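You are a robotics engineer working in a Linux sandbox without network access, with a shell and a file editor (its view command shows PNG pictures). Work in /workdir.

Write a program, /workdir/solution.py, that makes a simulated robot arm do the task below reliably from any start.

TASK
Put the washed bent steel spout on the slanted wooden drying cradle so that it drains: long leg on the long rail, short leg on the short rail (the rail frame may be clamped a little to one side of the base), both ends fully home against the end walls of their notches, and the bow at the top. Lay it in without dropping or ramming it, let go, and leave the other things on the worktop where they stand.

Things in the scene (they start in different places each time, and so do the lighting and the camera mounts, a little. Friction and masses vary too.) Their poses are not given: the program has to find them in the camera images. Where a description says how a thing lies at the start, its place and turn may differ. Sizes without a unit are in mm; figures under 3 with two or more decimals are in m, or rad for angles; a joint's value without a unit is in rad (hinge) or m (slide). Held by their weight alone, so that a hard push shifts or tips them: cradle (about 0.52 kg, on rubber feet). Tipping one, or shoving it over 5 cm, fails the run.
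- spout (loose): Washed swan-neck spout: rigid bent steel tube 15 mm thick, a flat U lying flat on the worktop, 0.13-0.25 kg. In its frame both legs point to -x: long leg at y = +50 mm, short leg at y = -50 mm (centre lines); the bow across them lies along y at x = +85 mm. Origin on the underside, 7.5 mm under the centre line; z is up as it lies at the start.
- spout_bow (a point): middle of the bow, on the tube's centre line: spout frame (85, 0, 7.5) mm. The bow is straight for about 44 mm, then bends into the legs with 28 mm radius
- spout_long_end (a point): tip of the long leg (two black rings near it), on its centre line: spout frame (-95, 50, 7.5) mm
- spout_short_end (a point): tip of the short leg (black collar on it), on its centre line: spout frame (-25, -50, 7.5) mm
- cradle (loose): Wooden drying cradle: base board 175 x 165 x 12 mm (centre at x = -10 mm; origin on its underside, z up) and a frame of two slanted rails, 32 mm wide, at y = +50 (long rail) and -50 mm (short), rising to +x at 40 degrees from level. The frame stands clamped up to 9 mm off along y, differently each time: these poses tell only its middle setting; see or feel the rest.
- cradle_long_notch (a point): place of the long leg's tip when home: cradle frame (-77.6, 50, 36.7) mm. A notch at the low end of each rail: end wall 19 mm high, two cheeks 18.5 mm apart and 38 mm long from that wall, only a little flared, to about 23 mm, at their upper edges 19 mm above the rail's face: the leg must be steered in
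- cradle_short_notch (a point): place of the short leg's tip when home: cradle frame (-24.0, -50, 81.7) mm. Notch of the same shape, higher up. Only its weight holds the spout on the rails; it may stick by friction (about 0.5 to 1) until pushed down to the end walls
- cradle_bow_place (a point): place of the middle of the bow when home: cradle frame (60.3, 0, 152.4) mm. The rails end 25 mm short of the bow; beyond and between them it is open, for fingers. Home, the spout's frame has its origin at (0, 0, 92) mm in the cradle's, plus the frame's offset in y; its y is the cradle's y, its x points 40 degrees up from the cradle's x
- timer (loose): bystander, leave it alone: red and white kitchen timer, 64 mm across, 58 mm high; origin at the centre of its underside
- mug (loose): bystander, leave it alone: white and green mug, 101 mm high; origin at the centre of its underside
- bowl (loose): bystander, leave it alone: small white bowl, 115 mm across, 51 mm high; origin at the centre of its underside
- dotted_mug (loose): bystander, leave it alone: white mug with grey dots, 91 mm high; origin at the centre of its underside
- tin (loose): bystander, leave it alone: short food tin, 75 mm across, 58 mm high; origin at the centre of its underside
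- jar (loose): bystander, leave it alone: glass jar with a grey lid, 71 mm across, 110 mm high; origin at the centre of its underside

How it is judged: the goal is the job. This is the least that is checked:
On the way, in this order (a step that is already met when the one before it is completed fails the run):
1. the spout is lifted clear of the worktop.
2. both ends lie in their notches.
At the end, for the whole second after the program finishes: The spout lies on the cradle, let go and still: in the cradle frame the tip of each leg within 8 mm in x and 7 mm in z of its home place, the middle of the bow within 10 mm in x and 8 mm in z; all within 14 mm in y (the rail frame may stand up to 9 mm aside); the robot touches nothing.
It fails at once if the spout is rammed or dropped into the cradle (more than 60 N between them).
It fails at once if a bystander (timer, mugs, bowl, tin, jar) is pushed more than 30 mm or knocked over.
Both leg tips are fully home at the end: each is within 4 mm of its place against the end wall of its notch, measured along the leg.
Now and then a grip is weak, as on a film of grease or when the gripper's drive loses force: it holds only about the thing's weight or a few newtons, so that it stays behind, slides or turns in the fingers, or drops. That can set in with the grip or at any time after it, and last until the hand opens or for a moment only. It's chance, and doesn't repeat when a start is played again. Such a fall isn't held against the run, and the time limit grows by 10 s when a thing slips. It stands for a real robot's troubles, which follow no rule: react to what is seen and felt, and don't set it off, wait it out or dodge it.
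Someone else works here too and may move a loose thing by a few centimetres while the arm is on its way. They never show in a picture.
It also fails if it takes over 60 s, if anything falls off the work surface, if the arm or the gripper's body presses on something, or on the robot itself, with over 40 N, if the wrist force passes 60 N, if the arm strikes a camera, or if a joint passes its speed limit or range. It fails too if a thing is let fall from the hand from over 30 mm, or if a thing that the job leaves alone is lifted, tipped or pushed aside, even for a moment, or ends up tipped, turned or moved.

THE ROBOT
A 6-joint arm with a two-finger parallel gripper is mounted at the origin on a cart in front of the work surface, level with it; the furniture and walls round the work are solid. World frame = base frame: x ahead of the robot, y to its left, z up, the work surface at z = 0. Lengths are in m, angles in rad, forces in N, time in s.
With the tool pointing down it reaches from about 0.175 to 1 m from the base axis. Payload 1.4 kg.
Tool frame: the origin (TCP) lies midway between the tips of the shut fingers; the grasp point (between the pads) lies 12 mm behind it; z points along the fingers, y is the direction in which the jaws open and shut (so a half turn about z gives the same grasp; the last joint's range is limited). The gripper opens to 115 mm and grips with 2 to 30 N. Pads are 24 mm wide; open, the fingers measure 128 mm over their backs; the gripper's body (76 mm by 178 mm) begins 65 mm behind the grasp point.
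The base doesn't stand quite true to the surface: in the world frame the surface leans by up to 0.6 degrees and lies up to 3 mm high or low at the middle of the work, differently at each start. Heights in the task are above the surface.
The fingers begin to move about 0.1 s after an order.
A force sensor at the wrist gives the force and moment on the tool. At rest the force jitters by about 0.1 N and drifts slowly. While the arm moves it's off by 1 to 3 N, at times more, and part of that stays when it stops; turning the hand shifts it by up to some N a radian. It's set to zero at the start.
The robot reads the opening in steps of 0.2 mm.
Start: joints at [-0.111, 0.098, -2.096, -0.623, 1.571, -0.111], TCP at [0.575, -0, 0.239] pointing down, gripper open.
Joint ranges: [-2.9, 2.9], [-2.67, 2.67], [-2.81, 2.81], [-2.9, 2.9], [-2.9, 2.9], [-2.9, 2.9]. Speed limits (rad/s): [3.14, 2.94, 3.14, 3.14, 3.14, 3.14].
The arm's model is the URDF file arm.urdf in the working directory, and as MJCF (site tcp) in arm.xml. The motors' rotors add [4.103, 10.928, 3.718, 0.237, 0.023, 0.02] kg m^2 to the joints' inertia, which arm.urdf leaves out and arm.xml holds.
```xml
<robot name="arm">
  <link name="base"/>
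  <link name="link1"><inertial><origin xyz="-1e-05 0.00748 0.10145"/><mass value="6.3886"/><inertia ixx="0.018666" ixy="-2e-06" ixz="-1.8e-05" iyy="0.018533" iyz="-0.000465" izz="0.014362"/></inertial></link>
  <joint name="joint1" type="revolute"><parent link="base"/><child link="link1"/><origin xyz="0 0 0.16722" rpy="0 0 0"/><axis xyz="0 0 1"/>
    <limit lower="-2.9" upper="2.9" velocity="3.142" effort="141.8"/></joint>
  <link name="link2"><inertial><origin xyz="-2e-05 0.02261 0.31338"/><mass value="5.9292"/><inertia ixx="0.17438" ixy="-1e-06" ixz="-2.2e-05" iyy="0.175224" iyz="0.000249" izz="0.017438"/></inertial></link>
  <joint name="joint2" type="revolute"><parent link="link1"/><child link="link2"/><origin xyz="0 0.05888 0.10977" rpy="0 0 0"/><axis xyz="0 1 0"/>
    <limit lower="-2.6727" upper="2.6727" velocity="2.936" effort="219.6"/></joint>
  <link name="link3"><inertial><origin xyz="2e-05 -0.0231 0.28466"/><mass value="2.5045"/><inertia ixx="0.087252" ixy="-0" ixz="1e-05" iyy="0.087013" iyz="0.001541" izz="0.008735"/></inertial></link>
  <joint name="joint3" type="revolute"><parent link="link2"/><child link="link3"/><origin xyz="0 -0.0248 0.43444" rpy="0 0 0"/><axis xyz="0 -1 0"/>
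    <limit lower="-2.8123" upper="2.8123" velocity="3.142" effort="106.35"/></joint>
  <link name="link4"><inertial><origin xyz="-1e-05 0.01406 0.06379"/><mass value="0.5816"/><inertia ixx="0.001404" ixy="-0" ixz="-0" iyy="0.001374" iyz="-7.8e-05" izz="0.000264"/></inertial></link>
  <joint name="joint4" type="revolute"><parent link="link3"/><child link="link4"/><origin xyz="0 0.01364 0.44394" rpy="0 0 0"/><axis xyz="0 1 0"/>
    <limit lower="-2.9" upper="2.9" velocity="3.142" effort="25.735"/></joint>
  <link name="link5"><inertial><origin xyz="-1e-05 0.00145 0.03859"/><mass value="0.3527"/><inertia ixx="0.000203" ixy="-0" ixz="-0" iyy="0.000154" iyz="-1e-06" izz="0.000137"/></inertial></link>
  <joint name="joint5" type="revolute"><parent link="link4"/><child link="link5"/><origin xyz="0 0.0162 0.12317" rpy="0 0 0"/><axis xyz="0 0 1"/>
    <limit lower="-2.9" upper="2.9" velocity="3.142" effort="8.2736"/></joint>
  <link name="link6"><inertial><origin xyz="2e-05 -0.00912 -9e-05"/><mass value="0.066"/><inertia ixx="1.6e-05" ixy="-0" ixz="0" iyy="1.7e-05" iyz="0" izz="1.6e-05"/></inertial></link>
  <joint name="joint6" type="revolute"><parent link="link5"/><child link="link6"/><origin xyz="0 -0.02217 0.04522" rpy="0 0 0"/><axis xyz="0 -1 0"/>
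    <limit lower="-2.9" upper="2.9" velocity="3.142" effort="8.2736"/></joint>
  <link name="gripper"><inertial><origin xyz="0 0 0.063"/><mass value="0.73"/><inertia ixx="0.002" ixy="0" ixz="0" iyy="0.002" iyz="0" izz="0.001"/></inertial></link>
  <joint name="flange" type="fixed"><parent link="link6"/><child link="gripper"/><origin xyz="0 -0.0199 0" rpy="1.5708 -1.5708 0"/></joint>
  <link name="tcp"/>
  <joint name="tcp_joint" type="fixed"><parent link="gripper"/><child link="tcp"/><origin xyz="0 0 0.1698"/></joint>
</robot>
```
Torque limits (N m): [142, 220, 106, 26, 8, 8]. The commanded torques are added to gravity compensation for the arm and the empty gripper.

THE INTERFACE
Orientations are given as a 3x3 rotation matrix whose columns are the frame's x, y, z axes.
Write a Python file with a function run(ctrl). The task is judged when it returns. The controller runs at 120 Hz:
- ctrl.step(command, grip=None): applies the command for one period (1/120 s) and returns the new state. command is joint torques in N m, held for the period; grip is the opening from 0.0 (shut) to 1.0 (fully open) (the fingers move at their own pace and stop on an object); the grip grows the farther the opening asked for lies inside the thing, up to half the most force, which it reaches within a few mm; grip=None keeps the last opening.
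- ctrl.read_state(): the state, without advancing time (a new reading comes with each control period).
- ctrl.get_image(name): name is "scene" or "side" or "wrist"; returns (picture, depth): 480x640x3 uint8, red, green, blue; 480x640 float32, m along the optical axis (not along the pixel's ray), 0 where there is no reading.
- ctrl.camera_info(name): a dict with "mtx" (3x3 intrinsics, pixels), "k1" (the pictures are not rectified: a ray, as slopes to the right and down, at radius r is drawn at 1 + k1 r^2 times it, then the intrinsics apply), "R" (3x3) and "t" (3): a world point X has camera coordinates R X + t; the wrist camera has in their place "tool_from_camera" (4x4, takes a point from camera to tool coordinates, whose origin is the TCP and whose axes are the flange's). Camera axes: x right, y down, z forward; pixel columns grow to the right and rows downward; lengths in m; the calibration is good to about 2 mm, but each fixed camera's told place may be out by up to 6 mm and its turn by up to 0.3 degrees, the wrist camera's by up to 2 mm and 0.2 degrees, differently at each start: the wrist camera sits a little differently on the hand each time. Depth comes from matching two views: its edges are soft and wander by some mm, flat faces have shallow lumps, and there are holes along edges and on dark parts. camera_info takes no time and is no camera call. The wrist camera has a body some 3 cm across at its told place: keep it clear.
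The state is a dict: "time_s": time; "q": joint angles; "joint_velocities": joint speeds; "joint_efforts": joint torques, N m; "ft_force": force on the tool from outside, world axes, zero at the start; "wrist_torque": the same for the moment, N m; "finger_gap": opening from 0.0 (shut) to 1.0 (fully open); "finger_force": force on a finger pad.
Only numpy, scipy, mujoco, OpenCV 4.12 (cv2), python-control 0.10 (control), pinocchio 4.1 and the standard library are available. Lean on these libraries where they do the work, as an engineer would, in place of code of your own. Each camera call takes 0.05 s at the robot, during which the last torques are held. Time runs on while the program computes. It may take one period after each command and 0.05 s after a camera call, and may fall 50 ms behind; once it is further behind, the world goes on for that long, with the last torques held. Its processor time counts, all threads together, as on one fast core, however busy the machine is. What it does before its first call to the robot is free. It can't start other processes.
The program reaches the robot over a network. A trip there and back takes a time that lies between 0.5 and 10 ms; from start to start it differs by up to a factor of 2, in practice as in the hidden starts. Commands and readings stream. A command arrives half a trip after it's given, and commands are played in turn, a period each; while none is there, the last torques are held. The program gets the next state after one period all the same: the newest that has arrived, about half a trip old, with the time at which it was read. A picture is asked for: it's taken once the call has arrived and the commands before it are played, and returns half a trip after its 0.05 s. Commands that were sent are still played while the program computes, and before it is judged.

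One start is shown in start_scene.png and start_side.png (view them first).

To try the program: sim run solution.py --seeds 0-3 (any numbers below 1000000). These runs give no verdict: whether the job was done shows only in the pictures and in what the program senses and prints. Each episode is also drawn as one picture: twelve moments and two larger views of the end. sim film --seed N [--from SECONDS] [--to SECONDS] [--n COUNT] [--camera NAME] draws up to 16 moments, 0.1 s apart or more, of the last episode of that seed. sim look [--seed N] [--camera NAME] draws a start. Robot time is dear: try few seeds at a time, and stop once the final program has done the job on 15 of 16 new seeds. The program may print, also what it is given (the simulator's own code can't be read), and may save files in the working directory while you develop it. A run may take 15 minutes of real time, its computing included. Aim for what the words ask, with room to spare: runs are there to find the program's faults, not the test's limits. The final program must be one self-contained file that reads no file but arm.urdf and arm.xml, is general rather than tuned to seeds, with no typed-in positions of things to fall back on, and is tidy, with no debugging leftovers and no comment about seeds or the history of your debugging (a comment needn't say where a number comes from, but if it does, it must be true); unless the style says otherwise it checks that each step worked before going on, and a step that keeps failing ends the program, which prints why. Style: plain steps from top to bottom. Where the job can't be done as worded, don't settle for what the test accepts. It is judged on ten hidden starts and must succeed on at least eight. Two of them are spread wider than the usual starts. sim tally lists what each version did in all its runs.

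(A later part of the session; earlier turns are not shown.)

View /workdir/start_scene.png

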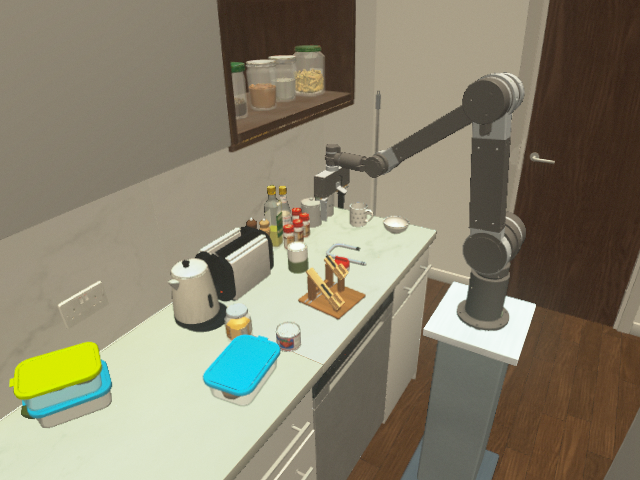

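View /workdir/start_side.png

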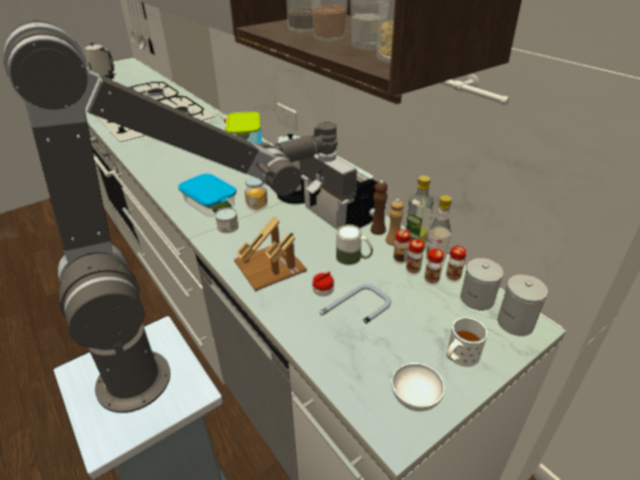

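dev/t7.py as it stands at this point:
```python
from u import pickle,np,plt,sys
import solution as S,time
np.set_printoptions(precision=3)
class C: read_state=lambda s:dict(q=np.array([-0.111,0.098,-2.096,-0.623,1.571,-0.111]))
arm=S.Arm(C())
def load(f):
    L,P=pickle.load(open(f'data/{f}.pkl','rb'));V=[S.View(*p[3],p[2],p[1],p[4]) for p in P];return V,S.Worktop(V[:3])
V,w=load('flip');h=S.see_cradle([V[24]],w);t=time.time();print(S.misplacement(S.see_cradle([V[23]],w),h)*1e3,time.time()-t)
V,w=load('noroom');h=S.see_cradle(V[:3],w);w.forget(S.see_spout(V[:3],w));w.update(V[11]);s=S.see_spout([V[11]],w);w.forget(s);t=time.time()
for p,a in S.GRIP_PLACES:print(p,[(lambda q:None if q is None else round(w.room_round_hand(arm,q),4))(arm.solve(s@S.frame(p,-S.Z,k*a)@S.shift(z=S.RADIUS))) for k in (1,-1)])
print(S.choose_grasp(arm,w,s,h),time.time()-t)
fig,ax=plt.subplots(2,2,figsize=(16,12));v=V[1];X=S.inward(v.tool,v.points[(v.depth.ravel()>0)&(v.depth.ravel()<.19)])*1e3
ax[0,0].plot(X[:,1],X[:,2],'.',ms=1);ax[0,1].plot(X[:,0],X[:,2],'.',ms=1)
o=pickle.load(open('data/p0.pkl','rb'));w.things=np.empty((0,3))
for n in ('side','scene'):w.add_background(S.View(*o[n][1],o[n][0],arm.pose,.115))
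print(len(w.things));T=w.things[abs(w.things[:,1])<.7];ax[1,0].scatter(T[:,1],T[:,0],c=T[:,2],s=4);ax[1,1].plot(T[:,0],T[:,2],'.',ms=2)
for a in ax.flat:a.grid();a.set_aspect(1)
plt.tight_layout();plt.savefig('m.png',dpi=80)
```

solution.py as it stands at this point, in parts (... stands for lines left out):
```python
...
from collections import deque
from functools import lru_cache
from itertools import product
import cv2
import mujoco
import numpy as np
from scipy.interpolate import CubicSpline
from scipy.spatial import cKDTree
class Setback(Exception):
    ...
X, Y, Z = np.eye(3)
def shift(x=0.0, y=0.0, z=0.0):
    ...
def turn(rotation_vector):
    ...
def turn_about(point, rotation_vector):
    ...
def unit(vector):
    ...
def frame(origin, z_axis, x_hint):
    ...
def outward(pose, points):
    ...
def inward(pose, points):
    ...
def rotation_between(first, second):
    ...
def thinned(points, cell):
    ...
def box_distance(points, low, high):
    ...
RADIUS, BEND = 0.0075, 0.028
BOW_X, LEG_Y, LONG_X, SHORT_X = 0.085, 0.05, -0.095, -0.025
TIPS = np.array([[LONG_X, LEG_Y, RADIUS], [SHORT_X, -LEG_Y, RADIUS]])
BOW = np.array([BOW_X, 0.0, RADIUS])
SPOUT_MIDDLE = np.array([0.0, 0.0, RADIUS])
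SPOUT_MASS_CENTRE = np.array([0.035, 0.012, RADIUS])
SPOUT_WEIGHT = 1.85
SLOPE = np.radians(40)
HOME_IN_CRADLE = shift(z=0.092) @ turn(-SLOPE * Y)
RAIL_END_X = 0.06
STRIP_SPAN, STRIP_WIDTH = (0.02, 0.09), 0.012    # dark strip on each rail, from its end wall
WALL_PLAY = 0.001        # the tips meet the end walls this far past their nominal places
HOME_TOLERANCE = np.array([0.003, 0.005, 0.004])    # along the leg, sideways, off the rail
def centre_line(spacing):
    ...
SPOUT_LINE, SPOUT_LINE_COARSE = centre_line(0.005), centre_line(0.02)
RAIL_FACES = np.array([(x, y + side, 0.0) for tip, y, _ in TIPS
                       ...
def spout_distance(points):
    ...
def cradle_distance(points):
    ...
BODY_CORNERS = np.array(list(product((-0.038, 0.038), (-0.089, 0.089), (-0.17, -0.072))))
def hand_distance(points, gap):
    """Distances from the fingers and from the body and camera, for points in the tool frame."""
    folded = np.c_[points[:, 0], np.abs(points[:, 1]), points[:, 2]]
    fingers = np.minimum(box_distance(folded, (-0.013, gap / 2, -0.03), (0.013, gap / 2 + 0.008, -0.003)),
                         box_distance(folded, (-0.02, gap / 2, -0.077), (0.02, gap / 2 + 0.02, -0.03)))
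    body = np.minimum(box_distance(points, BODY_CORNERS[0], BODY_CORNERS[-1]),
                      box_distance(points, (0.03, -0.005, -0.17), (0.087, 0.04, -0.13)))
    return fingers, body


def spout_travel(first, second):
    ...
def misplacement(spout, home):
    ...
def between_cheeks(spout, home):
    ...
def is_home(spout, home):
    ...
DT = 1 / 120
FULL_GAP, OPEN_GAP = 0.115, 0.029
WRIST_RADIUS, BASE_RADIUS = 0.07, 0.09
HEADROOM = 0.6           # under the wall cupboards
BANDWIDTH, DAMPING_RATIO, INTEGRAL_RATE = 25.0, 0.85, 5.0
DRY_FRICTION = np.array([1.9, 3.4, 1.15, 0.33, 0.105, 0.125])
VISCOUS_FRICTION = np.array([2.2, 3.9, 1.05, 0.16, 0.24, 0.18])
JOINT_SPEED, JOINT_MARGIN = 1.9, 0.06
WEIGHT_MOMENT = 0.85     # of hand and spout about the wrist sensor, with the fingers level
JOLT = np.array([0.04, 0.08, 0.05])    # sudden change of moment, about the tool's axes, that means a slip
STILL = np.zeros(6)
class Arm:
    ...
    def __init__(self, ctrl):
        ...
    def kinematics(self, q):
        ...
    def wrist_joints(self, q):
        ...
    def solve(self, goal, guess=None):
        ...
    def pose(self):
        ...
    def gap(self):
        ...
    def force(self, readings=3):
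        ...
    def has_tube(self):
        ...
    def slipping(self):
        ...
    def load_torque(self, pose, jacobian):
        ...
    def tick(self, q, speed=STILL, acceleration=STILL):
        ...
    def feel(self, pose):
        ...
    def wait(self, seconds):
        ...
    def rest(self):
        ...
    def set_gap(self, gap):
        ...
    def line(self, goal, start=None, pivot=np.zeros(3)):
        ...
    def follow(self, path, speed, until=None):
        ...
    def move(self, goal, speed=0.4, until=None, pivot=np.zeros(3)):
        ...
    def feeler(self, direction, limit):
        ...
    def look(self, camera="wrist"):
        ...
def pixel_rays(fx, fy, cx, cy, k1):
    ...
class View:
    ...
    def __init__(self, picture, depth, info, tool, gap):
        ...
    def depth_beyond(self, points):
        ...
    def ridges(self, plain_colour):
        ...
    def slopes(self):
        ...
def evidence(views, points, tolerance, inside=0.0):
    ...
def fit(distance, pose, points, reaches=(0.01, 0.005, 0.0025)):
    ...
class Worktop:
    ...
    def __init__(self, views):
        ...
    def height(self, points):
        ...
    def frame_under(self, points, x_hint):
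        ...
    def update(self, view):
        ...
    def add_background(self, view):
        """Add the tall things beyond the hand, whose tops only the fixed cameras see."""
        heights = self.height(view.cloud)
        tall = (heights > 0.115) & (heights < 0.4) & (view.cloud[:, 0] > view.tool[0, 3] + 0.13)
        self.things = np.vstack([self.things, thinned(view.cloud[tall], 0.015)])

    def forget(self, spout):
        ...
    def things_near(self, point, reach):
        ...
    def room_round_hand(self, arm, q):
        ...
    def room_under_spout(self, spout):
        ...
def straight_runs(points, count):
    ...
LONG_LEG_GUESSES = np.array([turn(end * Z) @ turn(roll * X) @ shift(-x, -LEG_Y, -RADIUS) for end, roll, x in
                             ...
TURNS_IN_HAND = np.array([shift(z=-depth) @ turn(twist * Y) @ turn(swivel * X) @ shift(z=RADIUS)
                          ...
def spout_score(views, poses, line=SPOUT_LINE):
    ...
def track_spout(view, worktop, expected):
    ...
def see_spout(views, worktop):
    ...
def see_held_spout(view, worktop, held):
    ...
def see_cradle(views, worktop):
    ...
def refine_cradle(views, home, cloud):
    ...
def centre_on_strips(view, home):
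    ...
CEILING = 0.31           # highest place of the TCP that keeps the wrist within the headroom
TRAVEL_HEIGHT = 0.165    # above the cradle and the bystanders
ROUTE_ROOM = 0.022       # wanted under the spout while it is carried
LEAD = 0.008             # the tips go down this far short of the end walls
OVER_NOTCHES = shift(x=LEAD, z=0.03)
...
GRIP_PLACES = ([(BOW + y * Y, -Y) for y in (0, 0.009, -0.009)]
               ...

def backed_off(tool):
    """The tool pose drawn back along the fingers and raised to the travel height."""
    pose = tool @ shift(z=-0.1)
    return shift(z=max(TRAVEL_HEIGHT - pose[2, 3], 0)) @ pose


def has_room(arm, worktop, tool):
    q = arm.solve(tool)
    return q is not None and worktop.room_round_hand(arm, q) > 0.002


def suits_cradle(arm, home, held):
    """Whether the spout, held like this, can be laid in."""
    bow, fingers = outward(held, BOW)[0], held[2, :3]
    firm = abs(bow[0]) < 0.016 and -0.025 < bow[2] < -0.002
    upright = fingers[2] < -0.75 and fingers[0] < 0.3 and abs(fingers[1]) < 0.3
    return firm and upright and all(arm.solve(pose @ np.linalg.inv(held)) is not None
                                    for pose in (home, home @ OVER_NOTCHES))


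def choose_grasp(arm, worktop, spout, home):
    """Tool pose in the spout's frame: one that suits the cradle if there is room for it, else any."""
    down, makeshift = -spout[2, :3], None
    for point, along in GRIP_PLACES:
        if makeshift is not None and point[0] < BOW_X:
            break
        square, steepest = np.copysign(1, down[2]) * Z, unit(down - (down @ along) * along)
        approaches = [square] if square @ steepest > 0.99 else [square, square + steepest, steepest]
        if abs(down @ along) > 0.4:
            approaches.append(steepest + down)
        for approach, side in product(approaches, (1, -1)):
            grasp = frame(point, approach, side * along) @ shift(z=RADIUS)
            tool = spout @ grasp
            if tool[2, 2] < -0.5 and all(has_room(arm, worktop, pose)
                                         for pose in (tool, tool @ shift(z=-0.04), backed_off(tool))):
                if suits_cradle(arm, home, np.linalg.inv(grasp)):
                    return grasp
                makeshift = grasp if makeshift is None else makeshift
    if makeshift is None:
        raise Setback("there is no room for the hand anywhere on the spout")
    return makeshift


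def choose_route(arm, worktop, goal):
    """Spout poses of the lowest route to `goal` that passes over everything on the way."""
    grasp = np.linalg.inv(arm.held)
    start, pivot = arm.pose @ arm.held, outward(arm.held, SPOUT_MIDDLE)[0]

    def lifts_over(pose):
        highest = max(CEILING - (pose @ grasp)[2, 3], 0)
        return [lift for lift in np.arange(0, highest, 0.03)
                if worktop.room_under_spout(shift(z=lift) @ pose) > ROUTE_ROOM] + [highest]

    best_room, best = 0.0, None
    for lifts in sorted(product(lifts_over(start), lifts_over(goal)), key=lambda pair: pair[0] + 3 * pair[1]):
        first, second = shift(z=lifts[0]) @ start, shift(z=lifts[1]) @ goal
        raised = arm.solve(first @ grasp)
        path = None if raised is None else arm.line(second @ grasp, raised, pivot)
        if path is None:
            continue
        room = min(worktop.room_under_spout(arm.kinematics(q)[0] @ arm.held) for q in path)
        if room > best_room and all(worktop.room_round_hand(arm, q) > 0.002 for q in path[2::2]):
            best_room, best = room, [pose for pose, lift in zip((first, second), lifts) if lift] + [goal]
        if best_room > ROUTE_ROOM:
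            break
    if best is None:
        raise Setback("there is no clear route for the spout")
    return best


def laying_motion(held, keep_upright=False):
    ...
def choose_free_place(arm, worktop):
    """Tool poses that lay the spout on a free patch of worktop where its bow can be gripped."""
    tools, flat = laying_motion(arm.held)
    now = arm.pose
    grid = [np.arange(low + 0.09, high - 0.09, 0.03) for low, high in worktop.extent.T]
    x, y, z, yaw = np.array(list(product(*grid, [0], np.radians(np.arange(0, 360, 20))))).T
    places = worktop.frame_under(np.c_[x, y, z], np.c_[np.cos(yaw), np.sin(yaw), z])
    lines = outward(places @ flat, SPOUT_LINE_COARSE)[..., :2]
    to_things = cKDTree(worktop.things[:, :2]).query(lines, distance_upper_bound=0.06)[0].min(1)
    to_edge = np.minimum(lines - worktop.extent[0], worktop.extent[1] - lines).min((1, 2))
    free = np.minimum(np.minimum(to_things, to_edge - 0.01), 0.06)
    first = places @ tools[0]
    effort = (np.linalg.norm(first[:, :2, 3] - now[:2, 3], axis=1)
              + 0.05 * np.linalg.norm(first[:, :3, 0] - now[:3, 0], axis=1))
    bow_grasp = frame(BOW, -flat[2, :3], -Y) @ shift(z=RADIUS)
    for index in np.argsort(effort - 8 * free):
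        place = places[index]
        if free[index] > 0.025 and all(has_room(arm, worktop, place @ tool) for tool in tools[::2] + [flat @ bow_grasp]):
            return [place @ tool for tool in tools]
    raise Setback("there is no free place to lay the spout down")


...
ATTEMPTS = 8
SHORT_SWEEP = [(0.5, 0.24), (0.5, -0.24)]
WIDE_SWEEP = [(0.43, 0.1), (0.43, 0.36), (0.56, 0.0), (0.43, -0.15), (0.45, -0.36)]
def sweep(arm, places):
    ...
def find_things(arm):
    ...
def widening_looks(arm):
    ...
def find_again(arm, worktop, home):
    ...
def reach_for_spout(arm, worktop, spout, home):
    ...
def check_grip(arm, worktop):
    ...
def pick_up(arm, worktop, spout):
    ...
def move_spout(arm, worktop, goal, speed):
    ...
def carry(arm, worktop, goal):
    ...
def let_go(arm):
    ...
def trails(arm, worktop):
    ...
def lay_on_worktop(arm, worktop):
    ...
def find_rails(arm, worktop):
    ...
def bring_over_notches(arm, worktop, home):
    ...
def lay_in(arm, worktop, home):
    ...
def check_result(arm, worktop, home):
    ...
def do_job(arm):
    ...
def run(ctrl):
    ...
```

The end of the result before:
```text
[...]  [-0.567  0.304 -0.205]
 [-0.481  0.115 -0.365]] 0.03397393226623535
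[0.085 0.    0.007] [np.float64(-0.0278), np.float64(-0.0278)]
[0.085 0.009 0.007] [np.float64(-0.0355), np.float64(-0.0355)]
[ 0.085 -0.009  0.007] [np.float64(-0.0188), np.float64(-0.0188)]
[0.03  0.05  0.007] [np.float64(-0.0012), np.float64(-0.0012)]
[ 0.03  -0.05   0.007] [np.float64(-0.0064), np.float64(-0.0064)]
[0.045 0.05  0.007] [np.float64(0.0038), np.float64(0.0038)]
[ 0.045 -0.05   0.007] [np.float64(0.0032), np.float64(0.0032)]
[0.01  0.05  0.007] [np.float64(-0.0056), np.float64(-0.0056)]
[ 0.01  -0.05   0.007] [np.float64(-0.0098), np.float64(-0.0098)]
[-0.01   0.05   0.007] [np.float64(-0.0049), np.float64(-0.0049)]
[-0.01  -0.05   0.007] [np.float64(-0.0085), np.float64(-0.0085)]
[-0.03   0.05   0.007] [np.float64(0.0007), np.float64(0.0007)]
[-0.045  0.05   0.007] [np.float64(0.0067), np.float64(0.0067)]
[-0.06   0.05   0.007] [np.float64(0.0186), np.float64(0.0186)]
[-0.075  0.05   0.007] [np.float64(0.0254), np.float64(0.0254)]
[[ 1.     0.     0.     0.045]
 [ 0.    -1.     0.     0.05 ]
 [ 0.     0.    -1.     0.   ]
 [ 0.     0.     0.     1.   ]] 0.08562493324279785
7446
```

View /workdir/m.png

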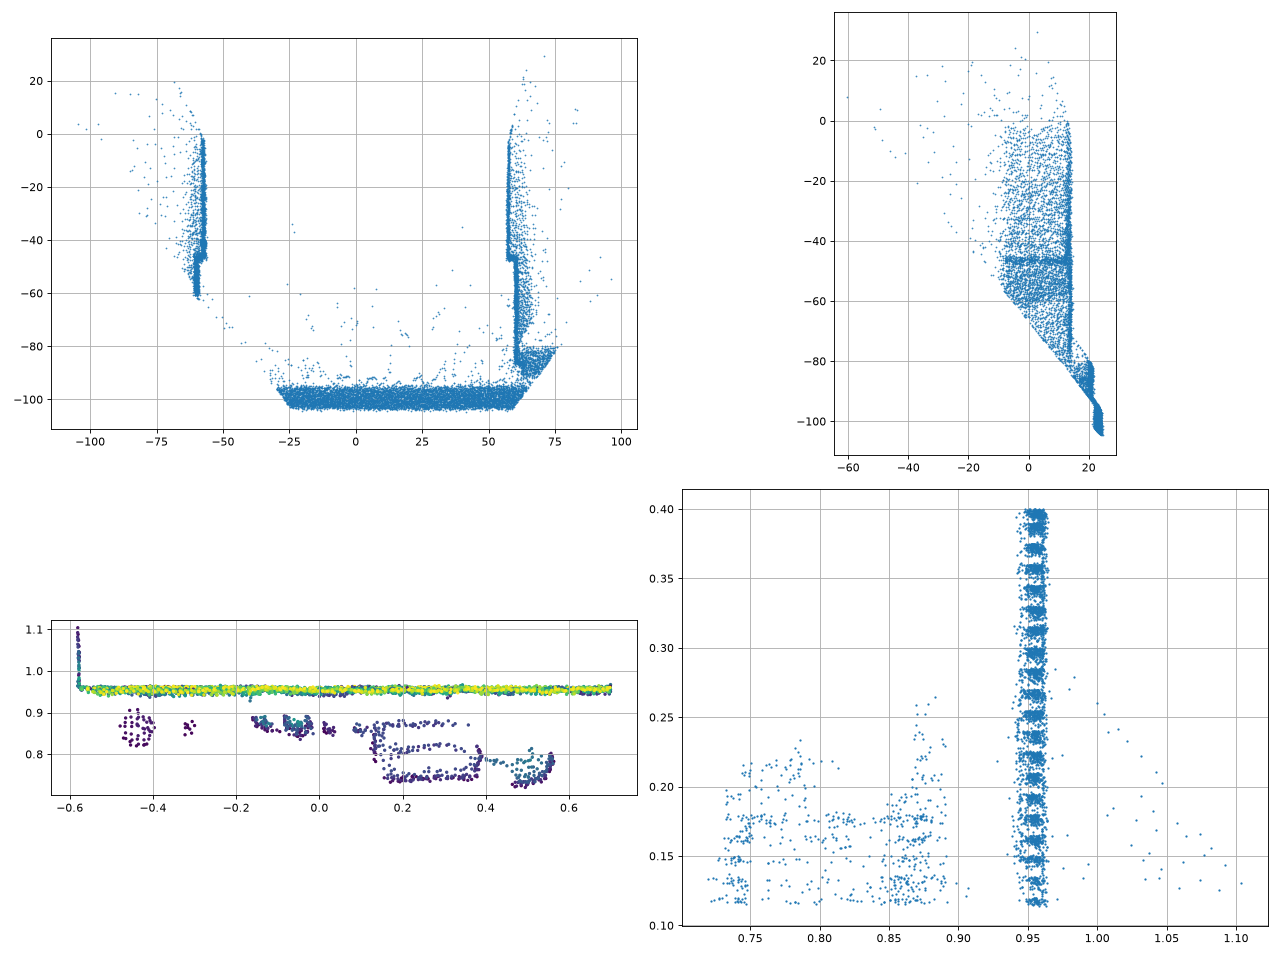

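```bash
cd /workdir; python3 - <<'E'
exec(open('dev/ed.py').read())
r("(-0.02, gap / 2, -0.077), (0.02, gap / 2 + 0.02, -0.03)","(-0.014, gap / 2, -0.077), (0.014, gap / 2 + 0.016, -0.03)")
r("        self.things = np.vstack([self.things, thinned(view.cloud[tall], 0.015)])","        tall &= np.linalg.norm(view.cloud[:, :2], axis=1) < 1.1\n        self.things = np.vstack([self.things, thinned(view.cloud[tall], 0.015)])")
r('''def has_room(arm, worktop, tool):
    q = arm.solve(tool)
    return q is not None and worktop.room_round_hand(arm, q) > 0.002''','''def has_room(arm, worktop, tool, room=0.002):
    q = arm.solve(tool)
    return q is not None and worktop.room_round_hand(arm, q) > room''')
between("def choose_grasp(","def choose_route",'''def possible_grasps(spout):
    """Tool poses in the spout's frame: square to it and, if it leans, nearer to upright."""
    down = -spout[2, :3]
    for point, along in GRIP_PLACES:
        square, steepest = np.copysign(1, down[2]) * Z, unit(down - (down @ along) * along)
        approaches = [square] if square @ steepest > 0.99 else [square, square + steepest, steepest]
        if abs(down @ along) > 0.4:
            approaches += [steepest + down, down]
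        for approach, side in product(approaches, (1, -1)):
            if unit(approach) @ down > 0.5:
                yield frame(point, approach, side * along) @ shift(z=RADIUS)


def choose_grasp(arm, worktop, spout, home):
    """A grasp that suits the cradle if there is room for one, else any that there is room for."""
    grasps = sorted(possible_grasps(spout), key=lambda grasp: not suits_cradle(arm, home, np.linalg.inv(grasp)))
    for room, grasp in product((0.005, 0.0025), grasps):
        tool = spout @ grasp
        if all(has_room(arm, worktop, pose, room) for pose in (tool, tool @ shift(z=-0.04), backed_off(tool))):
            return grasp
    raise Setback("there is no room for the hand anywhere on the spout")


''')
r('''        if free[index] > 0.025 and all(has_room(arm, worktop, place @ tool) for tool in tools[::2] + [flat @ bow_grasp]):
''','''        if free[index] > 0.025 and all(has_room(arm, worktop, place @ tool, 0.012) for tool in checked):
''')
r("    bow_grasp = frame(BOW, -flat[2, :3], -Y) @ shift(z=RADIUS)\n","    checked = tools[::2] + [flat @ frame(BOW, -flat[2, :3], -Y) @ shift(z=RADIUS)]\n")
E
cat > dev/inj.sh <<'E'
# usage: inj.sh seed after_step delay duration gap_mm
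cd /workdir; cat solution.py dev/tail.py > dev/loosened.py; cat >> dev/loosened.py <<F
_T0=[];_pu=$2
def $2(*a):
    r=_pu(*a)
    if not _T0:_T0.append(_LOG[-1][0]+$3)
    return r
class _C:
    def __init__(s,c):s.c=c;s.over=False
    def __getattr__(s,n):return getattr(s.c,n)
    def step(s,u,g):
        if _T0 and 0<_LOG[-1][0]-_T0[0]<$4 and not s.over:
            if g>0:s.over=True
            else:g=$5/115
        return s.c.step(u,g)
_r2=run
def run(c):_r2(_C(c))
F
sim run dev/loosened.py --seeds $1 | grep -v centre_on
E
cat > dev/t8.py <<'E'
exec(open('dev/t7.py').read().split("V,w=load('flip')")[0])
for f in ('flip','noroom','r_118949','r_429422','r_439768','r_420946','r_427934'):
    V,w=load(f);s=S.see_spout(V[:3],w);w.forget(s);o=pickle.load(open('data/p0.pkl','rb'))
    for n in ('side','scene'):w.add_background(S.View(*o[n][1],o[n][0],V[0].tool,.115))
    for name,p,a,sw in (('bow',S.BOW,-S.Y,180),('bowr',S.BOW,S.Y,180),('bow',S.BOW,-S.Y,90),('bow',S.BOW,-S.Y,55),('leg',np.array([.03,.05,.0075]),S.X,180),('leg',np.array([.03,.05,.0075]),S.X,80)):
        g=S.frame(p,-S.Z,a)@S.turn(-np.radians(sw)*S.X)@S.shift(z=S.RADIUS);arm.held=np.linalg.inv(g)
        arm.target=arm.state['q']=arm.solve(S.frame(np.array([.55,0.03,.2 if sw<100 else .1]),-S.Z,-S.Y));t=time.time()
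        try:
            T=S.choose_free_place(arm,w);t1=time.time()-t;R=S.choose_route(arm,w,S.shift(z=.025)@T[0]@arm.held);Q=[arm.solve(x) for x in T];out=(T[-1][:3,3],T[-1][2,2].round(2),np.abs(np.diff(Q,axis=0)).max().round(2) if len(T)>1 else 0,len(R))
        except S.Setback as e:out=e
        print(f,name,sw,out,round(time.time()-t,2))
E
python3 -m pyflakes solution.py; OPENBLAS_NUM_THREADS=1 python3 dev/t8.py
```

```text
flip bow 180 (array([0.601, 0.272, 0.002]), np.float64(-1.0), np.float64(0.31), 3) 0.47
flip bowr 180 (array([0.513, 0.282, 0.002]), np.float64(-1.0), np.float64(0.31), 3) 0.44
flip bow 90 (array([0.578, 0.2  , 0.002]), np.float64(-1.0), np.float64(0.15), 2) 0.18
flip bow 55 (array([0.578, 0.2  , 0.002]), np.float64(-1.0), np.float64(0.07), 2) 0.15
flip leg 180 (array([0.549, 0.171, 0.001]), np.float64(-1.0), 0, 3) 0.36
flip leg 80 (array([0.572, 0.221, 0.002]), np.float64(-1.0), np.float64(0.13), 2) 0.16
noroom bow 180 (array([ 0.639, -0.215,  0.002]), np.float64(-1.0), np.float64(0.32), 3) 0.54
noroom bowr 180 (array([ 0.639, -0.215,  0.002]), np.float64(-1.0), np.float64(0.32), 3) 0.53
noroom bow 90 (array([ 0.619, -0.161,  0.002]), np.float64(-1.0), np.float64(0.16), 3) 0.18
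noroom bow 55 (array([ 0.619, -0.161,  0.002]), np.float64(-1.0), np.float64(0.08), 1) 0.11
noroom leg 180 (array([ 0.549, -0.124,  0.002]), np.float64(-1.0), 0, 3) 0.33
noroom leg 80 (array([ 0.679, -0.152,  0.002]), np.float64(-1.0), np.float64(0.13), 2) 0.31
r_118949 bow 180 (array([0.571, 0.244, 0.001]), np.float64(-1.0), np.float64(0.3), 3) 0.34
r_118949 bowr 180 (array([0.571, 0.244, 0.001]), np.float64(-1.0), np.float64(0.3), 2) 0.3
r_118949 bow 90 (array([0.623, 0.116, 0.001]), np.float64(-1.0), np.float64(0.14), 2) 0.15
r_118949 bow 55 (array([0.623, 0.116, 0.001]), np.float64(-1.0), np.float64(0.06), 2) 0.17
r_118949 leg 180 (array([0.564, 0.15 , 0.001]), np.float64(-1.0), 0, 2) 0.24
r_118949 leg 80 (array([0.587, 0.18 , 0.001]), np.float64(-1.0), np.float64(0.11), 2) 0.26
r_429422 bow 180 (array([ 0.513, -0.214, -0.002]), np.float64(-1.0), np.float64(0.36), 3) 0.52
r_429422 bowr 180 (array([ 0.513, -0.214, -0.002]), np.float64(-1.0), np.float64(0.36), 3) 0.44
r_429422 bow 90 (array([ 0.613, -0.161, -0.002]), np.float64(-1.0), np.float64(0.16), 3) 0.29
r_429422 bow 55 (array([ 0.613, -0.161, -0.002]), np.float64(-1.0), np.float64(0.08), 2) 0.18
r_429422 leg 180 (array([ 0.53 , -0.162, -0.002]), np.float64(-1.0), 0, 3) 0.38
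r_429422 leg 80 (array([ 0.572, -0.169, -0.002]), np.float64(-1.0), np.float64(0.14), 2) 0.27
r_439768 bow 180 (array([ 0.713, -0.096, -0.002]), np.float64(-1.0), np.float64(0.32), 3) 0.47
r_439768 bowr 180 (array([ 0.713, -0.096, -0.002]), np.float64(-1.0), np.float64(0.32), 3) 0.41
r_439768 bow 90 (array([ 0.553,  0.133, -0.003]), np.float64(-1.0), np.float64(0.09), 3) 0.19
r_439768 bow 55 (array([ 0.623,  0.133, -0.002]), np.float64(-1.0), np.float64(0.07), 2) 0.12
r_439768 leg 180 (array([ 0.564,  0.088, -0.003]), np.float64(-1.0), 0, 3) 0.16
r_439768 leg 80 (array([ 0.526,  0.088, -0.003]), np.float64(-1.0), np.float64(0.13), 3) 0.16
r_420946 bow 180 (array([ 0.667, -0.176, -0.005]), np.float64(-1.0), np.float64(0.31), 3) 0.66
r_420946 bowr 180 (array([ 0.667, -0.176, -0.005]), np.float64(-1.0), np.float64(0.31), 3) 0.41
r_420946 bow 90 (array([ 0.619, -0.162, -0.005]), np.float64(-1.0), np.float64(0.16), 3) 0.15
r_420946 bow 55 (array([ 0.614, -0.133, -0.005]), np.float64(-1.0), np.float64(0.07), 2) 0.16
r_420946 leg 180 (array([ 0.6  , -0.123, -0.005]), np.float64(-1.0), 0, 3) 0.55
r_420946 leg 80 (array([ 0.608, -0.171, -0.005]), np.float64(-1.0), np.float64(0.14), 3) 0.29
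r_427934 bow 180 (array([ 0.69 , -0.208,  0.   ]), np.float64(-1.0), np.float64(0.31), 3) 0.61
r_427934 bowr 180 (array([ 0.69 , -0.208,  0.   ]), np.float64(-1.0), np.float64(0.31), 3) 0.47
r_427934 bow 90 there is no clear route for the spout 0.24
r_427934 bow 55 (array([ 0.612, -0.194,  0.001]), np.float64(-1.0), np.float64(0.08), 2) 0.16
r_427934 leg 180 (array([ 0.623, -0.155,  0.001]), np.float64(-1.0), 0, 3) 0.67
r_427934 leg 80 (array([ 0.672, -0.185,  0.   ]), np.float64(-1.0), np.float64(0.12), 3) 0.24
```

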